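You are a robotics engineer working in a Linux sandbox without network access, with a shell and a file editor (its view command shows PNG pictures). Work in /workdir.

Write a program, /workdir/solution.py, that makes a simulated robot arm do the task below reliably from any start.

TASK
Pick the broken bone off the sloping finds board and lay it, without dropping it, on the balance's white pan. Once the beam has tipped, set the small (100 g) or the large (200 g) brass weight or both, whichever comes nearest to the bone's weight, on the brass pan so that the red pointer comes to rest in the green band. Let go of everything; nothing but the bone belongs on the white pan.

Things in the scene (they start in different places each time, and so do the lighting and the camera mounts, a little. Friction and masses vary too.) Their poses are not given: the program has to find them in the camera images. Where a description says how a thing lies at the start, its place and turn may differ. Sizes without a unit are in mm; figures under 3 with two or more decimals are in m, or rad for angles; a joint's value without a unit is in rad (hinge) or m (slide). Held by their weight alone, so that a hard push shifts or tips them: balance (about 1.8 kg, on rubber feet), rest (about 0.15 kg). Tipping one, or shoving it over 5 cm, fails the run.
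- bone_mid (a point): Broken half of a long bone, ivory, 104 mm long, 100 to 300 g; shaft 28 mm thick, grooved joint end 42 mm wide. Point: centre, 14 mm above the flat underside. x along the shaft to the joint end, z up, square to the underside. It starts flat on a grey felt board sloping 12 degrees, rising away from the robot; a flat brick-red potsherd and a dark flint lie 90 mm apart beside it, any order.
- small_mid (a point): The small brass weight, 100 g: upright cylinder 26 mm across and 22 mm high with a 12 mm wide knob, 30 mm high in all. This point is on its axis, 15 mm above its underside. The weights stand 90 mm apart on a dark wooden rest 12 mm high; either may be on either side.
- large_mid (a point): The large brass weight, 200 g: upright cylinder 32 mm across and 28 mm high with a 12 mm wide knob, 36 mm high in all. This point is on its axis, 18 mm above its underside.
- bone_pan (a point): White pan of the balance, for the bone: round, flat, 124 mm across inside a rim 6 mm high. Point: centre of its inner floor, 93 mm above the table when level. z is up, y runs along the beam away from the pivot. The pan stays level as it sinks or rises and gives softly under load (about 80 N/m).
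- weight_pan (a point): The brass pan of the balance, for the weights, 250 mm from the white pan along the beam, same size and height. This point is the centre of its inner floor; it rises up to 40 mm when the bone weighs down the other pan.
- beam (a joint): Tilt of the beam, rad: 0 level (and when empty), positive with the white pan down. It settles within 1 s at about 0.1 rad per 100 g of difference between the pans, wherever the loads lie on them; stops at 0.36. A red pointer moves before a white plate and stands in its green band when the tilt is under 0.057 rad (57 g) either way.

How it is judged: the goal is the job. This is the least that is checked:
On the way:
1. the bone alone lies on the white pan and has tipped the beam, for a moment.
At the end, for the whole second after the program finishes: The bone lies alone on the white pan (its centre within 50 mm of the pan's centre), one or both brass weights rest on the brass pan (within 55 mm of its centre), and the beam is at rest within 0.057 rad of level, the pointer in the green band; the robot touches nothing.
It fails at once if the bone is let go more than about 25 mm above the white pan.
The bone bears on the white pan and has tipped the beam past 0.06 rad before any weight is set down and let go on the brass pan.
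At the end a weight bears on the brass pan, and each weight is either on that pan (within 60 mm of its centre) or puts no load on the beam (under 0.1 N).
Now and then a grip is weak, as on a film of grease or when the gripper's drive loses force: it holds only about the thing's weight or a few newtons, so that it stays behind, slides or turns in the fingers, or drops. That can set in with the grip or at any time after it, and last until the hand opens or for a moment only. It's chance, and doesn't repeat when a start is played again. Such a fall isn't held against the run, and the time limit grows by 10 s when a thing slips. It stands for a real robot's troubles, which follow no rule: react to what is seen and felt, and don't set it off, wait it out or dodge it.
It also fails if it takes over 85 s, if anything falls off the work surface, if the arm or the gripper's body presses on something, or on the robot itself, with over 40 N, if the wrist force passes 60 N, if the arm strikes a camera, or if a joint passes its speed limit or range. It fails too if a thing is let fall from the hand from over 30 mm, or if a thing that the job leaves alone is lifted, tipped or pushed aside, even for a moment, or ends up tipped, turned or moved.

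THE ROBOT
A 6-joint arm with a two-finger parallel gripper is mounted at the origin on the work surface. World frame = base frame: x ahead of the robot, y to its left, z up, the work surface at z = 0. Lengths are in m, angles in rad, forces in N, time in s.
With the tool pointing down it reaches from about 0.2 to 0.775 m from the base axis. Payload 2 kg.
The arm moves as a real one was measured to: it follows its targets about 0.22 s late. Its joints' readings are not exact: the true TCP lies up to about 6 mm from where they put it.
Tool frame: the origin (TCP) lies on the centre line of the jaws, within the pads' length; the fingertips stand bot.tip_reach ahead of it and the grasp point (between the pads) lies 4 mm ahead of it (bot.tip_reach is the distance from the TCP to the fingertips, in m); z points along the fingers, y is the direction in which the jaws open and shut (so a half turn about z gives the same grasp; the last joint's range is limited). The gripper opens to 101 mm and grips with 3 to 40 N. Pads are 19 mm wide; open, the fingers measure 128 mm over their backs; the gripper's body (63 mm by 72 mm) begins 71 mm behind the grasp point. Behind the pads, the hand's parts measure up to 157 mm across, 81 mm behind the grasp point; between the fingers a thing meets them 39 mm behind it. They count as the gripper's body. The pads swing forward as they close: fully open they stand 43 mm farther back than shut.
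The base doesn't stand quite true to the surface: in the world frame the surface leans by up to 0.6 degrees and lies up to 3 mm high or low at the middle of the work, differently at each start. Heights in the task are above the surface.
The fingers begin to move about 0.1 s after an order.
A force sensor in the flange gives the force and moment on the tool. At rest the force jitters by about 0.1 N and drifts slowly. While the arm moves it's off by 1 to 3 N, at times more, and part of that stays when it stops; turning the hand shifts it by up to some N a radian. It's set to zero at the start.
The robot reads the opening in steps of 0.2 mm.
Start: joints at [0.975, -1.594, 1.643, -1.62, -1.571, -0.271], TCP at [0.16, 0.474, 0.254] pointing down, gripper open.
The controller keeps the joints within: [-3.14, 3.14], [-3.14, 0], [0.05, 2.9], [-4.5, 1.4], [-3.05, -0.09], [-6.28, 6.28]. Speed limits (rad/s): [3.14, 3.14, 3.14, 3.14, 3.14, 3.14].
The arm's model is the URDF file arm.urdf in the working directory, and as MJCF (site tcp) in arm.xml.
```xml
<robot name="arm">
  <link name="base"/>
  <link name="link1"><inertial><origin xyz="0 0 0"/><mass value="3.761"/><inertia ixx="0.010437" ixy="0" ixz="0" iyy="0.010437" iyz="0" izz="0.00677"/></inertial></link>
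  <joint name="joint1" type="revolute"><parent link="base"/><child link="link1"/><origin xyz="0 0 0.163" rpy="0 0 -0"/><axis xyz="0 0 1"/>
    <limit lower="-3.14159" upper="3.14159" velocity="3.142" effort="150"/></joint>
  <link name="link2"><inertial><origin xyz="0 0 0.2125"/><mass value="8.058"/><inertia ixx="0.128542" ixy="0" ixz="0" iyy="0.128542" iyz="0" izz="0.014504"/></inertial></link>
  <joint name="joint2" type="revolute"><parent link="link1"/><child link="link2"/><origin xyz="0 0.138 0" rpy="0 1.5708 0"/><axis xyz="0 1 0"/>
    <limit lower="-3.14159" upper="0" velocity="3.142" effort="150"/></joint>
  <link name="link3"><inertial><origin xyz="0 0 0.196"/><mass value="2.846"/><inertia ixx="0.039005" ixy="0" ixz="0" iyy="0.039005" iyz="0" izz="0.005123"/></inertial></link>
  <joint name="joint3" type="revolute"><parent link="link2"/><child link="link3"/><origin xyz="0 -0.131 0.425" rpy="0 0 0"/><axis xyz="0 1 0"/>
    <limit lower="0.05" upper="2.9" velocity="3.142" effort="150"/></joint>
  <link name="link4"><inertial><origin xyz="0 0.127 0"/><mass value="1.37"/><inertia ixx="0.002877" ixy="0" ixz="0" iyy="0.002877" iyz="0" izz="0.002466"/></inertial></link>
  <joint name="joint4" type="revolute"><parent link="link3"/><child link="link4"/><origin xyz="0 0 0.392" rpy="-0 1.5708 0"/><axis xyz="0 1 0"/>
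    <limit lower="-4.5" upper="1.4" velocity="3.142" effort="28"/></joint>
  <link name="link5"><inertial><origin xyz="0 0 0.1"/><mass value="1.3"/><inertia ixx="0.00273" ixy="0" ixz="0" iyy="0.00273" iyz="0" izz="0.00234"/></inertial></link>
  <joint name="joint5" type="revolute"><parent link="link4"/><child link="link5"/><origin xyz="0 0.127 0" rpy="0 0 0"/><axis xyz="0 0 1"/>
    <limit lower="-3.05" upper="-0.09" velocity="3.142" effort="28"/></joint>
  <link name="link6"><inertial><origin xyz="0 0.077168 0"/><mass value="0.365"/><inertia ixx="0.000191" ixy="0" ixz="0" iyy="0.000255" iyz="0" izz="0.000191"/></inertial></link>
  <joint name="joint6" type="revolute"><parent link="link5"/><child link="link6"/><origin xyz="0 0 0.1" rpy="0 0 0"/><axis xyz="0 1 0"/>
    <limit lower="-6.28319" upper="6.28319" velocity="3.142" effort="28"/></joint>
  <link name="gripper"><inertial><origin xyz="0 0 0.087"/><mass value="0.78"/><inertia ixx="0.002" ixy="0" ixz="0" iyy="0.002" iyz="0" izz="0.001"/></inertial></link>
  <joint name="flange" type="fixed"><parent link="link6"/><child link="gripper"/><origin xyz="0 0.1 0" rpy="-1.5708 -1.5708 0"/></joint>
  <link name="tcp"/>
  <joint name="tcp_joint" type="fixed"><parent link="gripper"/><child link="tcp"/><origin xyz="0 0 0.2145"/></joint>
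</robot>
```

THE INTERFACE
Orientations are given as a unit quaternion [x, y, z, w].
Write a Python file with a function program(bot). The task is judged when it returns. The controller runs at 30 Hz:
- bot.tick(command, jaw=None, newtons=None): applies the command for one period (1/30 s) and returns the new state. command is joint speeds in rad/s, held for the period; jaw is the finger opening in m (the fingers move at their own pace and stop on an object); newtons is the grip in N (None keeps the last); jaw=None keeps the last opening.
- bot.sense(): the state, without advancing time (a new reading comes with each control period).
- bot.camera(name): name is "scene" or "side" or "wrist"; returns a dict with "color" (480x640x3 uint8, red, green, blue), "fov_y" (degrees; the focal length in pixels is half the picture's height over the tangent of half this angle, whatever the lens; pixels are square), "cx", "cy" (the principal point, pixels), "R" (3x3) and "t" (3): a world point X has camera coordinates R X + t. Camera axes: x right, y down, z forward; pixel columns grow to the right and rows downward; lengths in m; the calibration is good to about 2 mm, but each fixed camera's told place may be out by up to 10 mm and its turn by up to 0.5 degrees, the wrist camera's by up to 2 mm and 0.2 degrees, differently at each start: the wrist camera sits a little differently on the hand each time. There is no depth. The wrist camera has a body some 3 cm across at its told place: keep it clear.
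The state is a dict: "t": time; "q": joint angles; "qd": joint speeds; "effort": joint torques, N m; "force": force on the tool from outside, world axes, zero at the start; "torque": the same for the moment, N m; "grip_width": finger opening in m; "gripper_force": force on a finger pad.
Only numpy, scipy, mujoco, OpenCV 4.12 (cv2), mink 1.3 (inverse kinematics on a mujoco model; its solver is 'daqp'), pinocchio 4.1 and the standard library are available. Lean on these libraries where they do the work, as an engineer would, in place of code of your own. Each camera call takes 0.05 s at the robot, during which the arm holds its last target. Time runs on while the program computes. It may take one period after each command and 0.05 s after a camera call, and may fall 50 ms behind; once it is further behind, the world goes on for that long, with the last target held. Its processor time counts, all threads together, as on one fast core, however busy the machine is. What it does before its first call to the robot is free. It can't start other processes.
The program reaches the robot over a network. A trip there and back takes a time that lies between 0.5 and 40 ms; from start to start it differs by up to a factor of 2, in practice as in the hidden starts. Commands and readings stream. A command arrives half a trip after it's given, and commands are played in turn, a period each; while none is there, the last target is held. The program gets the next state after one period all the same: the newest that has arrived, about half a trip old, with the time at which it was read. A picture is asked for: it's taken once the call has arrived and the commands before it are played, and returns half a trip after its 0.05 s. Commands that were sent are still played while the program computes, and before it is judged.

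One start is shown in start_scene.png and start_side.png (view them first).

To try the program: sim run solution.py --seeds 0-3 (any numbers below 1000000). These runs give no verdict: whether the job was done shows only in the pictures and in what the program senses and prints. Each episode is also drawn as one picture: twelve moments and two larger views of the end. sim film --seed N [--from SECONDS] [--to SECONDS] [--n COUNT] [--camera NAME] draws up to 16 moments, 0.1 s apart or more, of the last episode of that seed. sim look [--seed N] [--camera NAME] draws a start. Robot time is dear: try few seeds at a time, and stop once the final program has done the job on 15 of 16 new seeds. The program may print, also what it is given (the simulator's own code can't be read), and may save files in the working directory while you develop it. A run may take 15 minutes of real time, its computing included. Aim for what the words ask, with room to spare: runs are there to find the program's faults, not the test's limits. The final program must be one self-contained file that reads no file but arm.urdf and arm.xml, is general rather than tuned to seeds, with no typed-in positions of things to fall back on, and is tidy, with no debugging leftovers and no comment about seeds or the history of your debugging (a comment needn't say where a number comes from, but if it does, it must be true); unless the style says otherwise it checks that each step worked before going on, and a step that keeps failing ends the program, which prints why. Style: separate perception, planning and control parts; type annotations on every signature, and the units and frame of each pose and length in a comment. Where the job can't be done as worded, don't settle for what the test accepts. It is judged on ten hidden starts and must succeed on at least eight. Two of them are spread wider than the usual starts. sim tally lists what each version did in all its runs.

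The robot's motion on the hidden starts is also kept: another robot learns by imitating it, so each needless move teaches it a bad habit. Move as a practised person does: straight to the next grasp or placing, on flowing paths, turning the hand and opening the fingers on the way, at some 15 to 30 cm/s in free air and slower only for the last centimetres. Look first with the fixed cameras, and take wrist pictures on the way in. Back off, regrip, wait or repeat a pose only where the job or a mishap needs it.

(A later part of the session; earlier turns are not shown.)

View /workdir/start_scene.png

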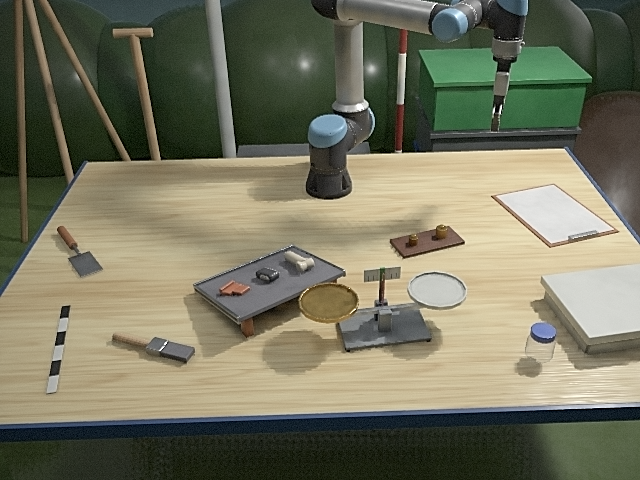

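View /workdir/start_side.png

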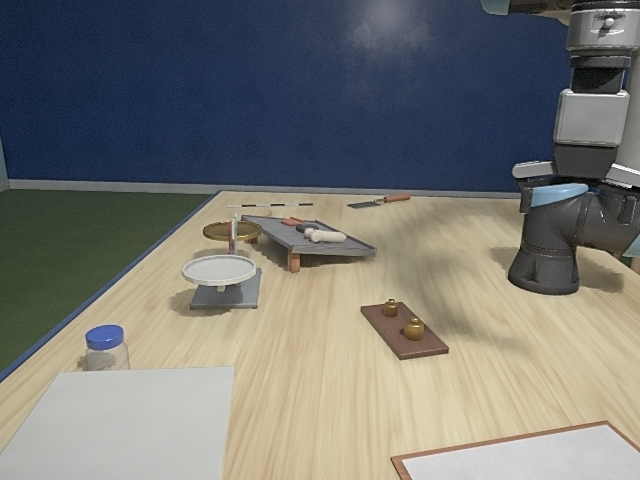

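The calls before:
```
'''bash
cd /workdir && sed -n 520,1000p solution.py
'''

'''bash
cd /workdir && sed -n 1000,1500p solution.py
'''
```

```text

def require(name: str, *scores: float) -> None:
    """Ends the job if something that has to be in sight is not."""
    if min(scores) < FOUND:
        raise Failure(f"cannot make out the {name}")


def pan_target(view: View, side: int) -> Target:
    """A pan as a shape whose parameters are the balance's pose followed by the beam's tilt."""
    return view, lambda p: placed(PAN_SOLID, pan_pose(p[:6], side, p[6])), PAN_MATERIALS[side]


def find_balance(scene: View) -> Array:
    """Pose of the empty balance as the scene camera sees it."""
    middle, shifts = within_reach(PAN_HEIGHT, 0.01)
    first, brass_pan = search(scene, PAN_SOLID, brass, [pose_at(middle)], shifts, 0.01)
    yaws = np.linspace(-np.pi, np.pi, 160, endpoint=False)
    ring = 2 * BEAM_ARM * np.c_[-np.sin(yaws), np.cos(yaws), np.zeros(len(yaws))]
    second, white_pan = search(scene, PAN_SOLID, enamel, [brass_pan], ring, 0.01)
    beam = white_pan - brass_pan
    start = np.r_[pose_at(brass_pan + beam / 2, np.arctan2(-beam[0], beam[1])), 0.0]
    found = fit([pan_target(scene, side) for side in (WHITE, BRASS)], start, (0.02, 0.02, 0, 0.1, 0, 0, 0))
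    require("balance", first, second, found.agreement)
    return found.parameters[:6]


def find_balance_again(side: View, balance: Array) -> Array:
    """Pose of the empty balance as the side camera sees it, from a rough pose."""
    pan = pan_pose(balance, WHITE, 0.0)
    score, seen = search(side, PAN_SOLID, enamel, [pan], disc(0.08, 0.005), 0.006)
    found = fit([pan_target(side, WHITE)], np.r_[balance + seen - pan, 0.0], (0.02, 0.02, 0, 0, 0, 0, 0))
    require("white pan from the side", score, found.agreement)
    return found.parameters[:6]


def triangulate(views: Sequence[View], points: Sequence[Array]) -> Array:
    """The point (m, world) nearest to the views' lines of sight through points of a known height."""
    total, pull = np.diag([0.0, 0.0, 4.0]), np.array([0.0, 0.0, 4.0 * points[0][2]])
    for view, point in zip(views, points):
        ray = point - view.frame[:3, 3]
        across = (np.eye(3) - np.outer(ray, ray) / (ray @ ray)) / (ray @ ray)
        total, pull = total + across, pull + across @ point
    return np.linalg.solve(total, pull)


def find_board(scene: View) -> Array:
    """Pose of the finds board."""
    middle, shifts = within_reach(BOARD_HEIGHT, 0.025)
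    poses = [board_pose(np.r_[middle, yaw]) for yaw in np.linspace(-1.6, 1.6, 17)]
    score, rough = search(scene, BOARD_SOLID, felt, poses, shifts, 0.02)
    found = fit([(scene, lambda p: placed(BOARD_SOLID, board_pose(p)), felt)], rough[:4], (0.03, 0.03, 0, 0.2),
                reaches=(12, 8, 4, 3, 2))
    require("finds board", score, found.agreement)
    return board_pose(found.parameters)


def find_rest(side: View) -> Array:
    """Pose of the top of the weights' rest, y along its length."""
    middle, shifts = within_reach(REST_HEIGHT, 0.016)
    poses = [pose_at(middle, yaw) for yaw in np.linspace(-np.pi / 2, np.pi / 2, 10, endpoint=False)]
    _, rough = search(side, REST_SOLID, dark_wood, poses, shifts, 0.012)
    poses = turned(rough, np.linspace(-0.3, 0.3, 7))
    score, rough = search(side, REST_SOLID, dark_wood, poses, disc(0.03, 0.005), 0.006)
    found = fit([(side, posed(REST_SOLID), dark_wood)], rough, (0.02, 0.02, 0, 0.2, 0, 0))
    require("weights' rest", score, found.agreement)
    return found.parameters


def find_weights(side: View, rest: Array, weights: Sequence[Thing]) -> None:
    """Sets the poses of the large and the small weight, which are told apart by their fitted size."""
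    large = weights[0]

    def scaled(p: Array) -> Solid:
        return [p[2] * part + [p[0], p[1], rest[2] + p[2] * large.stance.seat] for part in large.stance.solid]

    seen = []
    for way in (1, -1):
        start = np.r_[moved(rest, [0.0, way * WEIGHT_SPACING / 2, 0.0])[:2], 0.9]
        scores = match(side, scaled(start), brass, shifts := disc(0.02, 0.002), 0.005)
        start[:2] += shifts[scores.argmax(), :2]
        found = fit([(side, scaled, brass)], start, (0.01, 0.01, 0.2), reaches=(3, 3, 2))
        require("weights", found.agreement)
        seen.append(found.parameters)
    for weight, (x, y, _) in zip(weights, sorted(seen, key=lambda p: -p[2])):
        weight.pose = pose_at((x, y, rest[2] + weight.stance.seat))


def find_bone(scene: View, board: Array, bone: Thing) -> None:
    """Sets the pose of the bone on the board."""
    spots = lattice(*(np.arange(0.02 - half, half - 0.02, 0.008) for half in BOARD_HALF), [0.0])
    poses = turned(moved(board, [0, 0, bone.stance.seat]), ALL_ROUND)
    score, rough = search(scene, bone.stance.solid, ivory, poses, spots @ rotation(board).T, 0.007)
    found = fit([(scene, posed(bone.stance.solid), ivory)], rough, (0.01, 0.01, 0, 0.2, 0, 0))
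    require("bone", score, found.agreement)
    bone.pose = found.parameters


def other_finds(board: Array, bone: Array) -> list[Array]:
    """Poses of the potsherd and the flint, from the bone's place in their row on the board."""
    slot = int(np.clip(round(local(board, bone[:3])[1] / FIND_SPACING), -1, 1))
    across = rotation(board)[:, 1] * FIND_SPACING
    return [bone + pose_at((other - slot) * across) for other in (-1, 0, 1) if other != slot]


def find_in_hand(view: View, hand: Array, thing: Thing, grip: Array) -> Array:
    """The hand's transform (m) in the frame of the long thing it holds, which may have slid or
    turned between the pads since it was grip; hand is the hand's pose in the wrist picture."""
    held = np.linalg.inv(grip)

    def in_hand(p: Array) -> Array:  # p: slide (m, hand frame) and pitch (rad)
        return matrix(pose_at(p)) @ pitched(held, p[3])

    def shape(p: Array) -> Solid:
        return thing.solid(pose=pose_of(matrix(hand) @ in_hand(p)))

    target, spread = (view, shape, thing.material), (0.002, 0.001, 0.002, 0.05)
    if fit([target], np.zeros(4), spread, reaches=(5, 3, 2)).agreement > 0.5:
        return grip
    slides = lattice(np.arange(-0.016, 0.0161, 0.002), [0.0], np.arange(-0.008, 0.001, 0.002))
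    pitches = np.arange(-1.6, 1.61, 0.1)
    scores = np.array([match(view, shape(np.r_[0.0, 0.0, 0.0, pitch]), thing.material,
                             slides @ rotation(hand).T, 0.003) for pitch in pitches])
    i, j = np.unravel_index(scores.argmax(), scores.shape)
    found = fit([target], np.r_[slides[j], pitches[i]], spread, reaches=(5, 3, 2))
    return np.linalg.inv(in_hand(found.parameters * [1, 0, 1, 1])) if found.agreement > 0.6 else grip


def find_lying(view: View, stance: Stance, material: Material, table: Surface, surfaces: Sequence[Surface],
               step: float) -> tuple[float, Array, int]:
    """Match, pose and pan of a thing in a stance, sought in steps of step (m). A raised surface
    hides the table behind it, so a fair match on one goes before the match on the table."""
    options = []
    for surface in (table, *surfaces):
        slope, centre = rotation(surface.pose).T, moved(surface.pose, [0, 0, stance.seat])
        shifts = disc(float(np.hypot(*surface.half)), step) @ slope
        _, rough = search(view, stance.solid, material, turned(centre, [0.0] if stance.upright else ALL_ROUND),
                          shifts[surface.holds(centre[:3] + shifts)], 0.007)
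        turns = [0.0] if stance.upright else [end + turn for end in (0.0, np.pi) for turn in np.linspace(-0.3, 0.3, 7)]
        score, pose = search(view, stance.solid, material, turned(rough, turns), disc(0.012, 0.002) @ slope, 0.004)
        if surface is table or surface.holds(pose[None, :3])[0] and score > max(FOUND, 0.9 * options[0][0]):
            options.append((score, pose, surface.pan))
    return max(options[1:] or options, key=lambda option: option[0])


def read_tilt(empty: View, view: View, balance: Array, sides: Sequence[int], near: float | None) -> float | None:
    """The beam's tilt (rad) from how far the rims of the pans on these sides have moved since the
    picture of the empty balance. It is sought close to near (rad) if given; None if unclear."""

    def travel(side: int, tilts: Array) -> Array:
        return side * BEAM_ARM * np.c_[0 * tilts, np.cos(tilts), -np.sin(tilts)] @ rotation(balance).T

    def rim(side: int, tilts: Array) -> Array:
        points = placed([PAN_RIM_POINTS], balance)[0] + travel(side, tilts)[:, None]
        return np.float32(view.project(points.reshape(-1, 3))).reshape(len(tilts), -1, 2)

    if near is None:
        tilts = np.linspace(-BEAM_STOP, BEAM_STOP, 49)
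        scores = sum(match(view, placed(PAN_SOLID, balance), PAN_MATERIALS[side], travel(side, tilts), 0.005)
                     for side in sides)
        near = float(tilts[scores.argmax()])
    tilts, score = near + np.linspace(-0.04, 0.04, 81), np.zeros(81)
    before, now = empty.detail(), view.detail()
    for side in sides:
        clear = view.sample(rim(side, np.array([near])))[1][0]
        if clear.sum() > 100:
            pattern = cv2.remap(before, rim(side, np.zeros(1)), None, cv2.INTER_CUBIC)[:, clear]
            likeness = np.corrcoef(pattern, cv2.remap(now, rim(side, tilts), None, cv2.INTER_CUBIC)[:, clear])[0, 1:]
            score += np.maximum(likeness, 0.0) ** 2 / len(sides)
    return float(tilts[score.argmax()]) if score.max() > 0.15 else None


@dataclass
class Survey:
    """A fixed camera's picture of the empty balance."""
    view: View
    balance: Array  # pose, as this camera's told place puts it
    sides: tuple[int, ...]  # the pans that it shows well

    def aim(self, view: View, balance: Array) -> View:
        """A picture from this camera, corrected so as to show the balance at its true pose."""
        return view.aimed(*(np.array([pan_pose(pose, side, 0.0)[:3] for side in self.sides])
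                            for pose in (self.balance, balance)))


class Eyes:
    """Takes the pictures and keeps what is known of the table. Poses end up in the world frame as
    the arm's joint readings give it, since the wrist camera's place comes from those readings."""

    def __init__(self, bot: Any, hand: Array) -> None:
        """Surveys the table; hand is the pose of the hand, which has to be at rest."""
        self.bot = bot
        scene, side, wrist = (View(bot.camera(name)) for name in ("scene", "side", "wrist"))
        self.mount = np.linalg.inv(wrist.frame) @ matrix(hand)  # hand frame to wrist camera, m
        by_scene = find_balance(scene)
        by_side = find_balance_again(side, by_scene)
        self.surveys = {"scene": Survey(scene, by_scene, (WHITE, BRASS)), "side": Survey(side, by_side, (WHITE,))}
        pans = [pan_pose(seen, WHITE, 0.0)[:3] for seen in (by_scene, by_side)]
        self.balance = raised(by_scene + pose_at(triangulate((scene, side), pans) - pans[0]), PAN_HEIGHT)
        self.tilt = 0.0  # rad
        self.board, self.rest = find_board(scene), find_rest(side)
        self.bone = make_bone()
        self.weights = [make_weight("large weight", 0.2, 0.032, 0.028), make_weight("small weight", 0.1, 0.026, 0.022)]
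        self.things: list[Thing] = [self.bone, *self.weights]
        find_bone(scene, self.board, self.bone)
        find_weights(side, self.rest, self.weights)
        self.finds = other_finds(self.board, self.bone.pose)  # poses of the potsherd and the flint
        self.balance_seen = self.weights_seen = False  # by the wrist camera
        self.untouched = True  # the bone still lies where it started

    def set_tilt(self, tilt: float) -> None:
        """Takes note of the beam's tilt (rad); what lies on the pans goes with them."""
        for thing in self.things:
            thing.pose = thing.pose + pan_pose(self.balance, thing.pan, tilt) - pan_pose(self.balance, thing.pan, self.tilt)
        self.tilt = tilt

    def fixed(self, camera: str) -> View:
        """A picture from a fixed camera, corrected by what is known of the balance's place."""
        return self.surveys[camera].aim(View(self.bot.camera(camera)), self.balance)

    def wrist(self, opening: float) -> tuple[View, Array]:
        """A wrist picture without the hand, whose jaws stand at opening (m), and the hand's pose in it."""
        view = View(self.bot.camera("wrist"))
        hand = pose_of(view.frame @ self.mount)
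        view.hide(placed(hand_solid(self.bot.tip_reach, opening), hand))
        return view, hand

    def refine(self, view: View, thing: Thing, earlier: list[Edges], least: float = FOUND) -> bool:
        """Corrects a thing's pose from a wrist picture, if at least that share of its silhouette
        agrees, and adds its edges to those from earlier pictures. What the fixed cameras had wrong
        about the bone or a weight is also taken out of the place of the board or the rest."""
        solid, material = (thing.face, lit_brass) if thing.face and not thing.fallen else (thing.stance.solid, thing.material)
        start, upright = thing.pose, thing.stance.upright
        if not earlier:
            turns = [0.0] if upright else [end + turn for end in (0.0, np.pi) for turn in (-0.2, 0.0, 0.2)]
            score, start = search(view, solid, material, turned(start, turns), disc(0.052, 0.004) @ rotation(start).T, 0.004)
            if score < FOUND:
                return False
        depth = 0.0 if thing is not self.bone else 0.0007 if thing.fallen else 0.004
        found = fit([(view, posed(solid), material)], start, (0.02, 0.02, depth, 0.0 if upright else 0.2, 0, 0), earlier)
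        if found.agreement < least:
            return False
        change = pose_at(found.parameters - thing.pose)
        if self.untouched and thing is self.bone:
            self.board, self.finds = self.board + change, [find + change for find in self.finds]
        elif not self.weights_seen and thing is not self.bone:
            self.weights_seen = True
            self.shift_rest(change)
        thing.pose = found.parameters
        earlier += found.edges
        return True

    def refine_balance(self, view: View) -> bool:
        """Corrects the balance's place from a wrist picture of the white pan. The first time, the
        side camera's error there is also taken out of the places of the rest and the weights."""
        pan = pan_pose(self.balance, WHITE, self.tilt)
        score, seen = search(view, PAN_SOLID, enamel, [pan], disc(0.04, 0.004), 0.005)
        found = fit([pan_target(view, WHITE)], np.r_[self.balance + seen - pan, self.tilt],
                    (0.02, 0.02, 0.003, 0.05, 0, 0, 0), reaches=(10, 8, 5, 3, 2))
        if score < 0.75 * FOUND or found.agreement < FOUND:
            return False
        self.balance = found.parameters[:6]
        if not self.balance_seen:
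            self.balance_seen = True
            told = self.surveys["side"].view
            aimed = self.surveys["side"].aim(told, self.balance)
            eye, ray = told.frame[:3, 3], aimed.turn.T @ told.turn @ told.rays(self.rest[None, :3])[0]
            height = self.balance[2] - PAN_HEIGHT + REST_HEIGHT
            self.shift_rest(pose_at(eye + ray * (height - eye[2]) / ray[2] - self.rest[:3]))
        return True

    def shift_rest(self, change: Array) -> None:
        """Corrects the rest and the weights together by a difference of poses."""
        self.rest = self.rest + change
        for weight in self.weights:
            weight.pose = weight.pose + change

    def read_beam(self, camera: str, near: float | None = None) -> float | None:
        """The beam's tilt (rad) as a fixed camera shows it; see read_tilt."""
        view, survey = self.fixed(camera), self.surveys[camera]
        for thing in self.things:
            if thing.pan:
                view.hide(thing.solid(1.2))
        return read_tilt(survey.view, view, self.balance, survey.sides, near)

    def surfaces(self) -> list[Surface]:
        """The raised places on the table."""
        return [Surface(self.board, BOARD_HALF), Surface(self.rest, REST_HALF),
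                Surface(moved(self.balance, [0.0, 0.0, BASE_HEIGHT - PAN_HEIGHT]), BASE_HALF),
                *(Surface(pan_pose(self.balance, side, self.tilt), (PAN_RADIUS, PAN_RADIUS), side) for side in (WHITE, BRASS))]

    def find_fallen(self, thing: Thing, camera: str, hand: Array, opening: float, loaded: int) -> bool:
        """Seeks a thing that may lie anywhere, in any stance, in a camera's picture. hand is the
        hand's pose, opening (m) that of its jaws, loaded the pan that has grown heavier, if any."""
        if camera == "wrist":
            view, half, step = self.wrist(opening)[0], 0.22, 0.006
        else:
            view, half, step = self.fixed(camera), 0.45, 0.008
            view.keep_changes(self.surveys[camera].view)
            view.hide(placed(hand_solid(self.bot.tip_reach, opening), hand))
        for other in self.things:
            if other is not thing:
                view.hide(other.solid(1.3))
        for side in {WHITE, BRASS} - {loaded}:
            view.hide(placed([1.06 * part for part in PAN_SOLID], pan_pose(self.balance, side, self.tilt)))
        height = self.balance[2] - PAN_HEIGHT if self.balance_seen else self.board[2] - BOARD_HEIGHT
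        table, options = Surface(pose_at([*hand[:2], height]), (half, half)), []
        surfaces = [surface for surface in self.surfaces() if surface.pan in (0, loaded)]
        for stance in thing.stances:
            score, pose, pan = find_lying(view, stance, thing.material, table, surfaces, step)
            if score >= FOUND:
                spread = (0.005, 0.005, 0, 0.0 if stance.upright else 0.2, 0, 0)
                found = fit([(view, posed(stance.solid), thing.material)], pose, spread, reaches=(4, 3, 2))
                options.append((score + found.agreement, found.parameters, pan, stance))
        if options:
            _, thing.pose, thing.pan, thing.stance = max(options, key=lambda option: option[0])
            thing.fallen, self.untouched = True, False
        return bool(options)


# ==================================================================================================
# Planning
# ==================================================================================================

TRAVEL, NEAR, GENTLE = 0.28, 0.16, 0.07  # m/s: in free air, close to things, for the last of the way
TIP_CLEARANCE = 0.005  # m between the fingertips and what a gripped thing rests on
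JAW_MARGIN = 0.030  # m that the jaws open wider than a thing
HOVER = 0.085  # m from a grasp at which the hand turns in to it
CLEARANCE = 0.028  # m between a carried thing and the pans' rims
LEAN_RANGE = (-0.65, 0.3)  # rad that the hand may lean, back and forward, to set a thing down level
MOST_ASKEW = 0.3  # rad out of level at which a thing may still be laid on a pan
POINTER_ZONE = (np.array([-0.115, -0.085]), np.array([0.09, 0.085]))  # m, balance frame: barred to the TCP
CORNERS = ((-0.15, -0.10), (-0.15, 0.10))  # m, balance frame: the way round that zone
POINTER_HALF = np.array([0.030, 0.046, 0.072])  # m, balance frame: box about the posts, pointer and plate
WEIGHT_GAP = 0.042  # m between the axes of two weights on the pan

Route = list[tuple[Array, float]]  # hand poses, each with the speed (m/s) to go there


@dataclass
class Grasp:
    """Where the hand goes to grip a thing, and how wide it is open on the way in."""
    pose: Array
    opening: float  # m


def grasp_pose(thing: Thing, tip_reach: float, yaw: float, lean: float, slide: float) -> Array:
    """Hand pose that grips a thing a slide (m) along from where it balances, with a yaw as near to
    yaw (rad) as it allows and leaning back from square to its underside by lean (rad)."""
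    pose = moved(thing.pose, [thing.stance.grip_x + slide, 0.0, 0.0])
    pose[3] = yaw if thing.stance.upright else yaw + wrapped(2 * (pose[3] - yaw)) / 2
    depth = (thing.stance.seat - TIP_CLEARANCE - PAD_HALF_WIDTH * np.sin(lean)) / np.cos(lean)
    return moved(pose_of(pitched(matrix(pose), -lean)), [0.0, 0.0, fingertip(tip_reach, thing.width) - depth])


def room(grasp: Grasp, thing: Thing, eyes: Eyes) -> float:
    """Least distance (m) from the hand, on its way in to a grasp, to anything but the thing and
    what that lies on."""
    balls = np.array([[0, side * (grasp.opening / 2 + out), z, r] for side in (1, -1)
                      for out, z, r in ((0.006, -0.004, 0.009), (0.007, 0.015, 0.011), (0.012, 0.04, 0.018))]
                     + [[0, 0, z, 0.045] for z in (0.10, 0.15, 0.20)]
                     + [[*np.linalg.inv(eyes.mount)[:3, 3], 0.018]])  # m, hand frame: centres and radii
    steps = np.linspace(0.0, HOVER, 6)
    points = placed([(balls[:, :3] + np.outer(steps, [0, 0, 1])[:, None]).reshape(-1, 3)], grasp.pose)[0]

    def from_box(centre: Array, half: Sequence[float]) -> Array:
        return np.linalg.norm(np.maximum(np.abs(local(centre, points)) - half, 0.0), axis=1)

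    def from_drum(centre: Array, radius: float, half_height: float) -> Array:
        x, y, z = (points - centre[:3]).T
        return np.hypot(np.maximum(np.hypot(x, y) - radius, 0.0), np.maximum(np.abs(z) - half_height, 0.0))

    gaps = [from_box(eyes.balance, POINTER_HALF)]
    gaps += [from_box(moved(surface.pose, [0, 0, -0.03]), (*surface.half, 0.033)) for surface in eyes.surfaces()
             if not surface.pan and not surface.holds(thing.pose[None, :3])[0]]
    gaps += [from_drum(pan_pose(eyes.balance, side, eyes.tilt), PAN_RADIUS, PAN_RIM)
             for side in (WHITE, BRASS) if side != thing.pan]
    gaps += [from_drum(other.pose, other.width / 2, other.stance.seat) for other in eyes.things if other is not thing]
    gaps += [from_drum(find, FIND_RADIUS, FIND_HALF_HEIGHT) for find in eyes.finds]
    return float((np.min(gaps, axis=0) - np.tile(balls[:, 3], len(steps))).min())


def choose_grasp(thing: Thing, eyes: Eyes, tip_reach: float) -> Grasp:
    """The plainest grasp that leaves the hand enough room, or else the one that leaves most.
    More room is asked for after each bump."""
    usual = eyes.balance[3] if thing.stance.upright else np.arctan2(thing.pose[1], thing.pose[0])
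    turns = (0.0, 0.5, -0.5, 1.0, -1.0, 1.5, -1.5) if thing.stance.upright else (0.0, 1.0, -1.0)
    fits = [(JAW_MARGIN, 0.0), (JAW_MARGIN / 2, 0.0)]
    if thing is eyes.bone:
        fits += [(JAW_MARGIN / 2, slide) for slide in (0.008, -0.012, -0.024)]
    options = []
    for lean, (margin, slide), turn in product((0.0, 0.35, 0.6), fits, turns):
        grasp = Grasp(grasp_pose(thing, tip_reach, usual + turn, lean, slide), thing.width + margin)
        options.append((room(grasp, thing, eyes), grasp))
        if options[-1][0] > 0.003 + 0.008 * thing.bumps:
            return grasp
    most, grasp = max(options, key=lambda option: option[0])
    if most < -0.004:
        raise Failure(f"there is no room for the hand at the {thing.name}")
    return grasp


def release_pose(thing: Thing, grip: Array, spot: Array) -> tuple[Array, float]:
    """Hand pose that sets a thing on the pose spot of a surface, and how far (rad) the thing is
    then out of level; grip is the hand's transform (m) in the thing's frame."""
    hand = max((matrix(pose) @ grip for pose in turned(np.zeros(6), (0.0, np.pi))), key=lambda frame: frame[1, 1])
    lean = float(np.arctan2(hand[0, 2], hand[2, 2]))
    askew = lean - float(np.clip(lean, *LEAN_RANGE))
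    hand = pitched(hand, -askew)
    load = hand @ np.linalg.inv(grip)
    hand[:3, 3] -= load[:3, 3] + [0.0, 0.0, (np.vstack(thing.stance.solid) @ load[2, :3]).min()]
    return pose_of(matrix(spot) @ hand), abs(askew)


def transit(start: Array, goal: Array, balance: Array) -> Route:
    """Shortest way between two hand poses that keeps to the robot's side of the pointer's plate."""
    options = []
    for detour in ((), CORNERS[:1], CORNERS[1:], CORNERS, CORNERS[::-1]):
        points = np.array([local(balance, start[:3])[:2], *detour, local(balance, goal[:3])[:2]])
        path = np.linspace(points[:-1], points[1:], 30)
        barred = ((path > POINTER_ZONE[0]) & (path < POINTER_ZONE[1])).all(axis=2)
        legs = np.linalg.norm(np.diff(points, axis=0), axis=1) + 1e-6
        options.append((float(legs @ (1 + 100 * barred.mean(0))), detour, np.cumsum(legs)))
    _, detour, along = min(options, key=lambda option: option[0])
    route = []
    for corner, share in zip(detour, along / along[-1]):
        pose = start + share * (goal - start)
        pose[:2] = moved(balance, [*corner, 0.0])[:2]
        route.append((pose, TRAVEL))
    return [*route, (goal, TRAVEL)]


def towards(start: Array, goal: Array, distance: float) -> Array:
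    """The pose a level distance (m) from one pose towards another, at most halfway."""
    return start + (goal - start) * min(0.5, distance / (np.linalg.norm((goal - start)[:2]) + 1e-6))


def reach_route(start: Array, grasp: Array, balance: Array, careful: bool) -> Route:
    """Way of the empty hand from a pose in free air to a grasp pose; the last two legs go down."""
    x, y, z = local(grasp, start[:3])
    hover = moved(grasp, [0, 0, HOVER if np.hypot(x, y) > 0.02 else np.clip(z, 0.05, HOVER)])
    return [*transit(start, hover, balance), (moved(grasp, [0, 0, 0.045 if careful else 0.012]), NEAR), (grasp, GENTLE)]


def carry_route(start: Array, over: Array, balance: Array) -> Route:
    """Way of the loaded hand from a grasp up to the height of the pose over, and along to it."""
    rise = max(over[2] - start[2], CLEARANCE)
    lifted = moved(start, [0, 0, min(rise, max(0.045, 0.55 * rise)) / rotation(start)[2, 2]])
    top = raised(lifted, start[2] + rise)
    way = transit(top, over, balance)[:-1]
    poses = [top, *(pose for pose, _ in way), over]
    return [(moved(start, [0, 0, 0.004]), GENTLE), (lifted, 0.8 * TRAVEL),
            (towards(top, poses[1], top[2] - lifted[2]), TRAVEL), *way,
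            (towards(over, poses[-2], 0.04), TRAVEL), (over, NEAR)]


def lowering_route(over: Array, touch: Array, end: Array) -> Route:
    """Way of the loaded hand down to where the load touches and on to where it is borne."""
    return [(raised(touch, max(over[2] - 0.006, touch[2] + CLEARANCE)), NEAR),
            (raised(touch, touch[2] + 0.008), 0.75 * NEAR), (end, GENTLE)]


def expected_tilt(things: Sequence[Thing]) -> float:
    """The beam's tilt (rad) under what lies on its pans."""
    return float(np.arctan(BEAM_GAIN * sum(thing.pan * thing.mass for thing in things)))


def next_move(eyes: Eyes) -> tuple[Thing, int] | None:
    """The thing to move next and the pan it goes to (0: back to the rest), or None when done."""
    bone = eyes.bone
    off_centre = np.linalg.norm((bone.pose - pan_pose(eyes.balance, WHITE, eyes.tilt))[:2])
    if bone.pan != WHITE or off_centre > 0.025:
        return bone, WHITE
    wanted = best_weights(eyes.weights, bone.mass)
    moves = [(weight, 0) for weight in eyes.weights if weight.pan and weight not in wanted]
    moves += [(weight, BRASS) for weight in wanted if weight.pan != BRASS]
    return moves[0] if moves else None


def best_weights(weights: Sequence[Thing], mass: float) -> list[Thing]:
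    """The weight, or both, that comes nearest to a mass (kg). Weights already on the brass pan
    are kept as long as others would be nearer by less than the beam can be read."""
```

```text
    are kept as long as others would be nearer by less than the beam can be read."""
    on_pan = [weight for weight in weights if weight.pan == BRASS]
    choices = [[weights[0]], [weights[1]], list(weights)]
    return min(choices, key=lambda choice: abs(sum(w.mass for w in choice) - mass) - 0.005 * (choice == on_pan))


def pan_offset(thing: Thing, eyes: Eyes) -> float:
    """Where along the x axis (m) of its pan a thing is to go: two weights stand side by side."""
    other = next((w for w in best_weights(eyes.weights, eyes.bone.mass) if w is not thing), None)
    if thing is eyes.bone or other is None:
        return 0.0
    if other.pan != BRASS:
        return WEIGHT_GAP / 2
    x = local(eyes.balance, other.pose[:3])[0]
    gap = WEIGHT_GAP + (0.02 if other.fallen else 0.0)
    return float(np.clip(x - gap if x > -0.005 else x + gap, -WEIGHT_GAP, WEIGHT_GAP))


# ==================================================================================================
# Control
# ==================================================================================================

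PERIOD = 1 / 30  # s
TURN_RATE = 1.1  # rad/s of the hand
JOINT_RATE = 2.2  # rad/s
SMOOTHING = np.hanning(15)[1:-1] / np.hanning(15).sum()  # rounds a route's corners over 13 periods
TOOL_TO_HAND = np.diag([1.0, -1.0, -1.0, 1.0])
GRIP_FORCE = 25.0  # N
PAD_GIVE = 0.002  # m that the opening reads less than a gripped thing's width
BUMP_FORCE = 10.0  # N of sudden change that is taken for a collision


class Arm:
    """Follows routes. A lead pose runs along the route and the arm is sent to a moving average of
    it, so that a route can be changed on the way without a stop."""

    def __init__(self, bot: Any, model: mujoco.MjModel) -> None:
        self.bot, self.state = bot, bot.sense()
        self.sent, self.sensed = (mink.Configuration(model, np.array(self.state["q"])) for _ in range(2))
        self.task = mink.FrameTask("tcp", "site", position_cost=1.0, orientation_cost=0.5)
        self.limits = [mink.ConfigurationLimit(model)]
        self.pose = self.lead = self.measure()  # of the hand: as read, and where the route has got to
        self.trail = deque([self.pose] * len(SMOOTHING), maxlen=len(SMOOTHING))  # of lead poses
        self.route: Route = []
        self.jaw: float | None = None  # m, as ordered
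        self.forces = deque([np.array(self.state["force"])], maxlen=30)  # N, world, the last second's
        self.pressing_until = 0.0  # s: a jump in force before then comes from a grip or a past bump

    def measure(self) -> Array:
        """Pose of the hand according to the newest joint readings."""
        self.sensed.update(np.array(self.state["q"]))
        return pose_of(self.sensed.get_transform_frame_to_world("tcp", "site").as_matrix() @ TOOL_TO_HAND)

    @property
    def opening(self) -> float:
        """Distance between the pads, m."""
        return float(self.state["grip_width"])

    @property
    def squeeze(self) -> float:
        """Force on a pad, N."""
        return float(self.state["gripper_force"])

    @property
    def time(self) -> float:
        """Time of the newest reading, s."""
        return float(self.state["t"])

    def load(self) -> float:
        """Mean downward force on the hand over the last second, N, with the sensor's offset."""
        return -float(np.mean(self.forces, axis=0)[2])

    def bumped(self) -> bool:
        """Whether the force on the hand has just jumped."""
        jump = np.linalg.norm(self.forces[-1] - np.median(self.forces, axis=0))
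        return bool(jump > BUMP_FORCE and self.time > self.pressing_until)

    def go(self, route: Route) -> None:
        """Replaces the rest of the route."""
        self.route = list(route)

    def shift(self, change: Array) -> None:
        """Moves the lead and the rest of the route by a difference of poses."""
        self.lead = self.lead + change
        self.route = [(pose + change, speed) for pose, speed in self.route]

    def brake(self) -> None:
        """Drops the route and comes smoothly to a stop."""
        passed = list(self.trail)[:len(SMOOTHING) // 2 + 1]
        self.route, self.lead = [], passed[-1]
        self.trail.extend(passed + [self.lead] * (len(SMOOTHING) - len(passed)))

    def recoil(self) -> None:
        """Drops the route and backs off a little at once."""
        self.route, self.lead = [], moved(self.pose, [0.0, 0.0, 0.004])
        self.trail.extend([self.lead] * len(SMOOTHING))
        self.pressing_until = self.time + 1.0

    def remaining(self) -> float:
        """Distance (m) from the hand to the end of its route, a radian counting as 0.1 m."""
        gap = (self.route[-1][0] if self.route else self.lead) - self.pose
        return float(np.linalg.norm(gap[:3]) + 0.1 * np.linalg.norm(gap[3:]))

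    def advance(self) -> None:
        """Moves the lead one period along the route."""
        left = PERIOD
        while self.route and left > 0:
            goal, speed = self.route[0]
            gap = goal - self.lead
            needed = max(np.linalg.norm(gap[:3]) / speed, np.linalg.norm(gap[3:]) / TURN_RATE)
            self.lead = self.lead + gap * left / needed if needed > left else self.route.pop(0)[0]
            left -= needed
        self.trail.append(self.lead)

    def step(self) -> None:
        """Runs one control period."""
        self.advance()
        self.task.set_target(mink.SE3.from_matrix(matrix(SMOOTHING @ np.array(self.trail)) @ TOOL_TO_HAND))
        speeds = mink.solve_ik(self.sent, [self.task], PERIOD, "daqp", damping=1e-4, limits=self.limits)
        speeds = speeds / max(1.0, np.abs(speeds).max() / JOINT_RATE)
        self.sent.integrate_inplace(speeds, PERIOD)
        self.state = self.bot.tick(speeds, self.jaw, GRIP_FORCE)
        self.pose = self.measure()
        self.forces.append(np.array(self.state["force"]))

    def run(self, until: Callable[[], bool], limit: float) -> bool:
        """Runs until a condition holds or for limit seconds, and says whether it holds."""
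        end = self.time + limit
        while not until():
            if self.time >= end:
                return False
            self.step()
        return True

    def wait(self, until: float) -> None:
        """Runs until a time (s)."""
        self.run(lambda: False, until - self.time)

    def travel(self, until: Callable[[], bool] = lambda: False, holding: Thing | None = None,
               within: float = 0.003) -> None:
        """Follows the route until a condition holds or the hand is within a distance (m) of its
        end, watching for collisions and for the loss of what it is holding."""

        def done() -> bool:
            if holding is not None and self.opening < 0.7 * holding.width:
                self.brake()
                raise Mishap(f"the {holding.name} slipped")
            if self.bumped():
                self.recoil()
                raise Bump("the hand met something in its way")
            return until() or (not self.route and self.remaining() < within)

        if not self.run(done, 10.0):
            raise Failure("the arm cannot reach its goal")

    def land(self, holding: Thing | None, slack: float) -> None:
        """Follows the route down to its end, or to a touch within slack (m) of that."""
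        end = self.route[-1][0] if self.route else self.lead
        try:
            self.travel(holding=holding)
        except Bump:
            if np.linalg.norm((end - self.pose)[:3]) > slack:
                raise
            self.wait(self.time + 0.3)

    def close(self) -> bool:
        """Shuts the jaws and says whether they press with their due force."""
        self.jaw = 0.0
        firm = self.run(lambda: self.squeeze > 0.6 * GRIP_FORCE, 0.8)
        self.pressing_until = self.time + 0.7
        return firm

    def open(self, opening: float) -> None:
        """Opens the jaws towards an opening (m) and waits until they have let go."""
        self.jaw, free = opening, min(self.opening + 0.010, opening - 0.002)
        if not self.run(lambda: self.opening > free, 1.5):
            raise Failure("the gripper does not open")


# ==================================================================================================
# The job
# ==================================================================================================

SETTLING = 1.1  # s that the beam is given after a change of load
MOST_MOVES = 9  # tries included
MOST_MISHAPS = 4  # with any one thing


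class Job:
    """Moves one thing at a time, checks each move on the beam and makes good what goes wrong."""

    def __init__(self, bot: Any, model: mujoco.MjModel) -> None:
        self.tip_reach = float(bot.tip_reach)  # m
        self.arm = Arm(bot, model)
        self.eyes = Eyes(bot, self.arm.pose)
        self.grip = np.eye(4)  # the hand's transform (m) in the frame of the thing it holds
        self.source = np.zeros(6)  # pose of the spot that the held thing came from
        self.source_pan = 0
        self.homes: dict[Thing, Array] = {}  # poses of the spots where things were first picked up
        self.unloaded = 0.0  # N, the force reading before the last grip

    def run(self) -> float:
        """Does the job and returns the beam's final tilt (rad)."""
        mishaps = {thing: 0 for thing in self.eyes.things}
        for _ in range(MOST_MOVES):
            if (move := next_move(self.eyes)) is None:
                break
            thing, pan = move
            try:
                self.pick(thing)
                if pan:
                    self.place_on_pan(thing, pan)
                else:
                    self.place_on(thing, self.homes[thing], 0)
                self.leave_and_check(thing)
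            except Mishap as mishap:
                mishaps[thing] += 1
                if mishaps[thing] > MOST_MISHAPS:
                    raise Failure(f"it keeps going wrong: {mishap}") from mishap
                print(f"{self.arm.time:.1f} s: {mishap}")
                self.recover(thing)
        if next_move(self.eyes) is not None or abs(self.eyes.tilt) > GREEN_BAND:
            raise Failure(f"the pointer is not in the green band (tilt {self.eyes.tilt:.3f} rad)")
        return self.eyes.tilt

    def grasp_for(self, thing: Thing) -> Array:
        """Hand pose for gripping a thing where it is now believed to be; the jaws are set to suit."""
        grasp = choose_grasp(thing, self.eyes, self.tip_reach)
        self.arm.jaw = grasp.opening
        return grasp.pose

    def in_sight(self, pose: Array, ahead: float, aside: float) -> bool:
        """Whether a pose is within ahead and aside (m, hand frame) of the TCP and not behind the fingers."""
        x, y, _ = local(self.arm.pose, pose[:3])
        return bool(-0.015 < x < ahead and abs(y) < aside)

    def approach(self, thing: Thing) -> None:
        """Heads for a thing and corrects the way from wrist pictures. The hand stops above it only
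        if the thing is not seen, or is too far off for a correction on the way down."""
        arm, eyes, edges = self.arm, self.eyes, []
        grasp = self.grasp_for(thing)
        arm.go(reach_route(arm.lead, grasp, eyes.balance, thing.fallen))
        if thing.material is brass and thing.pan == BRASS:  # brass on brass: it stands where it was put
            if thing.fallen:
                raise Failure(f"the {thing.name} cannot be made out on the brass pan")
            return
        arm.travel(lambda: self.in_sight(thing.pose, 0.10, 0.15) or arm.remaining() < 0.075)
        for _ in range(3):
            seen = eyes.refine(eyes.wrist(arm.opening)[0], thing, edges)
            change = self.grasp_for(thing) - grasp
            grasp = grasp + change
            descending = 0 < len(arm.route) <= 2
            if not seen or descending and np.linalg.norm(change * [1, 1, 1, 0.05, 0.05, 0.05]) > 0.02:
                arm.brake()
                arm.go([(moved(grasp, [0, 0, np.clip(local(grasp, arm.lead[:3])[2], 0.06, HOVER)]), NEAR)])
                arm.travel()
                edges.clear()
                continue
            if descending:
                arm.shift(change)
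            else:
                arm.go(reach_route(arm.lead, grasp, eyes.balance, thing.fallen))
            if arm.remaining() < 0.11:
                return
            arm.travel(lambda: arm.remaining() < 0.075)
        raise Mishap(f"the {thing.name} is not where it was")

    def pick(self, thing: Thing) -> None:
        """Grips a thing, and checks the jaws' opening and force."""
        arm, eyes = self.arm, self.eyes
        try:
            self.approach(thing)
            arm.land(None, 0.012)
        except Bump:
            thing.bumps += 1
            raise
        self.unloaded, opening = arm.load(), arm.opening
        firm, width = arm.close(), arm.opening + PAD_GIVE
        if not firm or abs(width - thing.width) > (0.010 if thing.fallen else 0.003):
            for other in eyes.weights:  # the two weights may have been taken for each other
                if thing in eyes.weights and abs(width - other.width) < 0.002 and not (other.pan or thing.fallen):
                    thing.pose[:2], other.pose[:2] = other.pose[:2].copy(), thing.pose[:2].copy()
            problem = f"the jaws closed to {1000 * width:.0f} mm with {arm.squeeze:.0f} N at the {thing.name}"
            arm.open(opening)
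            raise Mishap(problem)
        if thing.stance.upright:
            thing.pose[3] = arm.lead[3]
        self.grip = np.linalg.inv(matrix(thing.pose)) @ matrix(arm.lead)
        self.source, self.source_pan = moved(thing.pose, [0.0, 0.0, -thing.stance.seat]), thing.pan
        self.source[3] = arm.lead[3]
        self.homes.setdefault(thing, self.source)
        thing.pan, eyes.untouched = 0, False
        eyes.set_tilt(expected_tilt(eyes.things))

    def over(self, thing: Thing, spot: Array) -> Array:
        """Hand pose above the pose spot at which a held thing clears the rims of both pans, and a
        weight that it has to pass over."""
        eyes = self.eyes
        height = eyes.balance[2] + BEAM_ARM * abs(np.sin(eyes.tilt)) + PAN_RIM + CLEARANCE
        if any(weight.pan == BRASS and local(spot, weight.pose[:3])[0] < 0 for weight in eyes.weights):
            height += 0.015
        return release_pose(thing, self.grip, raised(spot, height))[0]

    def place_on_pan(self, thing: Thing, pan: int) -> None:
        """Carries the held thing to a pan, and goes down with the pan until it bears the load."""
        arm, eyes, offset = self.arm, self.eyes, pan_offset(thing, self.eyes)

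        def spot(tilt: float) -> Array:
            return moved(pan_pose(eyes.balance, pan, tilt), [offset, 0.0, 0.0])

        arm.go(carry_route(arm.lead, self.over(thing, spot(eyes.tilt)), eyes.balance))
        if thing is eyes.bone:
            self.sense_on_the_way(thing)
        touch, askew = release_pose(thing, self.grip, spot(eyes.tilt))
        if askew > MOST_ASKEW:
            arm.brake()
            raise Mishap(f"the {thing.name} has turned in the fingers")
        tilt = float(np.arctan(np.tan(eyes.tilt) + BEAM_GAIN * pan * thing.mass))
        end = release_pose(thing, self.grip, spot(tilt))[0]
        arm.go(arm.route[:-1] + lowering_route(self.over(thing, spot(eyes.tilt)), touch, end))
        arm.land(thing, 0.02)
        eyes.set_tilt(tilt)
        self.let_go(thing, pan)

    def sense_on_the_way(self, bone: Thing) -> None:
        """While the bone is carried: feels its rough mass, then takes a wrist picture to correct
        the white pan's place and the bone's seat in the hand."""
        arm, eyes, lifted = self.arm, self.eyes, self.arm.time + 1.4
        arm.travel(lambda: arm.time > lifted, bone)
        if not self.source_pan:
            bone.mass = float(np.clip((arm.load() - self.unloaded) / 9.81, *BONE_MASSES))
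        arm.travel(lambda: self.in_sight(pan_pose(eyes.balance, WHITE, eyes.tilt), 0.12, 0.08), bone)
        for _ in range(2):
            view, hand = eyes.wrist(arm.opening)
            self.grip = find_in_hand(view, hand, bone, self.grip)
            view.hide(bone.solid(1.15, pose_of(matrix(hand) @ np.linalg.inv(self.grip))))
            if eyes.refine_balance(view) or eyes.balance_seen:
                return
            arm.travel(lambda: arm.remaining() < 0.03, bone)
        raise Mishap("the white pan cannot be made out")

    def place_on(self, thing: Thing, spot: Array, pan: int, watched: bool = True) -> None:
        """Sets the held thing down on the pose spot, which belongs to a pan or to none (0)."""
        arm = self.arm
        end = release_pose(thing, self.grip, moved(spot, [0.0, 0.0, 0.002]))[0]
        over = raised(end, arm.lead[2])
        if np.linalg.norm((end - arm.lead)[:2]) > 0.04:
            over = self.over(thing, spot)
            arm.go(carry_route(arm.lead, over, self.eyes.balance))
        arm.go(arm.route + lowering_route(over, end, end))
        arm.land(thing if watched else None, 0.03)
        self.let_go(thing, pan)

    def let_go(self, thing: Thing, pan: int) -> None:
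        """Opens the jaws and notes where the thing is left."""
        thing.pose, thing.pan = pose_of(matrix(self.arm.lead) @ np.linalg.inv(self.grip)), pan
        thing.pose[4:] = self.source[4:] if thing.pan == self.source_pan else 0.0
        self.arm.open(thing.width + JAW_MARGIN)

    def leave_and_check(self, thing: Thing) -> None:
        """Sets off for what is likely to be needed next, and reads the beam on the way."""
        arm, eyes = self.arm, self.eyes
        clear, ready = moved(arm.lead, [0.0, 0.0, 0.065]), arm.time + SETTLING
        arm.go([(clear, NEAR)])
        if (move := next_move(eyes)) is not None:
            arm.go(arm.route + transit(clear, moved(self.grasp_for(move[0]), [0, 0, HOVER]), eyes.balance))
        arm.travel(lambda: arm.time > ready)
        arm.wait(ready)
        expected = eyes.tilt
        self.read_beam()
        if eyes.tilt < 0.06 if thing is eyes.bone else abs(eyes.tilt - expected) > 0.045:
            raise Mishap(f"the beam does not answer to the {thing.name}")
        self.weigh_bone()

    def read_beam(self) -> None:
        """Reads the tilt; the side camera is asked too if the choice of weights is a close one."""
        for _ in range(3):
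            if (tilt := self.eyes.read_beam("scene")) is not None:
                break
            self.arm.wait(self.arm.time + 0.5)
        else:
            raise Failure("the beam cannot be read")
        if abs(abs(np.tan(tilt)) / BEAM_GAIN % 0.1 - 0.05) < 0.008:
            second = self.eyes.read_beam("side", tilt)
            tilt = tilt if second is None or abs(second - tilt) > 0.012 else (tilt + second) / 2
        self.eyes.set_tilt(tilt)

    def surplus(self) -> float:
        """Mass (kg) on the white pan's side that the weights known to be on the pans do not explain."""
        return float(np.tan(self.eyes.tilt)) / BEAM_GAIN - sum(w.pan * w.mass for w in self.eyes.weights)

    def weigh_bone(self) -> None:
        """Takes the bone's mass from the beam, if the bone is on the white pan."""
        if self.eyes.bone.pan == WHITE:
            self.eyes.bone.mass = self.surplus()

    def recover(self, thing: Thing) -> None:
        """Empties the hand, raises it and finds out where a thing has got to."""
        arm, eyes, lost_at, ready = self.arm, self.eyes, self.arm.pose, self.arm.time + SETTLING
        if arm.jaw == 0.0 and not arm.run(lambda: arm.opening < 0.005, 0.5):
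            self.put_back(thing)
        arm.jaw = thing.width + JAW_MARGIN
        ground = max([thing.pose[2]] + [surface.pose[2] for surface in eyes.surfaces() if surface.holds(arm.lead[None, :3])[0]])
        arm.go([(moved(arm.lead, [0.0, 0.0, max(0.0, ground + HOVER - arm.lead[2])]), NEAR)])
        arm.travel(within=0.02)
        arm.run(lambda: arm.opening > thing.width, 1.0)
        if not thing.pan and eyes.refine(eyes.wrist(arm.opening)[0], thing, [], least=0.7):
            return
        arm.wait(ready)
        thing.pan = 0
        self.read_beam()
        gained = self.surplus() - eyes.bone.pan * eyes.bone.mass
        loaded = int(np.sign(gained)) if abs(gained) > 0.045 else 0
        if loaded == BRASS and thing is not eyes.bone:  # brass on brass: taken to lie where it fell
            thing.pose = raised(lost_at, pan_pose(eyes.balance, BRASS, eyes.tilt)[2] + thing.stance.seat)
            thing.pan, thing.fallen = BRASS, True
        else:
            self.seek(thing, lost_at, loaded)
        if thing is eyes.bone:
            self.weigh_bone()

    def put_back(self, thing: Thing) -> None:
        """Returns a badly held thing to where it came from."""
        if thing.stance.upright and self.arm.opening < 3 * KNOB_RADIUS:  # it hangs by its knob
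            self.grip = matrix(pose_at((0.0, 0.0, 2 * thing.stance.seat - KNOB_HEIGHT - TIP_CLEARANCE))) @ self.grip
        self.place_on(thing, self.source, self.source_pan, watched=False)

    def seek(self, thing: Thing, lost_at: Array, loaded: int) -> None:
        """Looks for a thing with every camera, and again from high above the hand pose lost_at;
        loaded is the pan that has grown heavier, if any."""
        arm = self.arm
        for higher in (False, True):
            if higher:
                vantage = pose_at([*lost_at[:2], 0.26], lost_at[3])
                arm.go([(raised(arm.lead, 0.2), TRAVEL), (moved(vantage, [-0.05, 0.0, 0.0]), TRAVEL)])
                arm.travel()
            for camera in ("wrist", "scene", "side"):
                if self.eyes.find_fallen(thing, camera, arm.pose, arm.opening, loaded):
                    return
        raise Failure(f"the {thing.name} is nowhere to be seen")


def program(bot: Any) -> None:
    """Lays the bone on the white pan and balances it."""
    cv2.setNumThreads(1)
    model = mujoco.MjModel.from_xml_path("arm.xml")
    try:
        job = Job(bot, model)
        tilt = job.run()
    except (Failure, Mishap) as problem:
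        print(f"Stopped: {problem}")
        return
    used = " and the ".join(weight.name for weight in job.eyes.weights if weight.pan)
    print(f"Done: the bone weighs about {1000 * job.eyes.bone.mass:.0f} g; with the {used} the tilt is {tilt:+.3f} rad")
```

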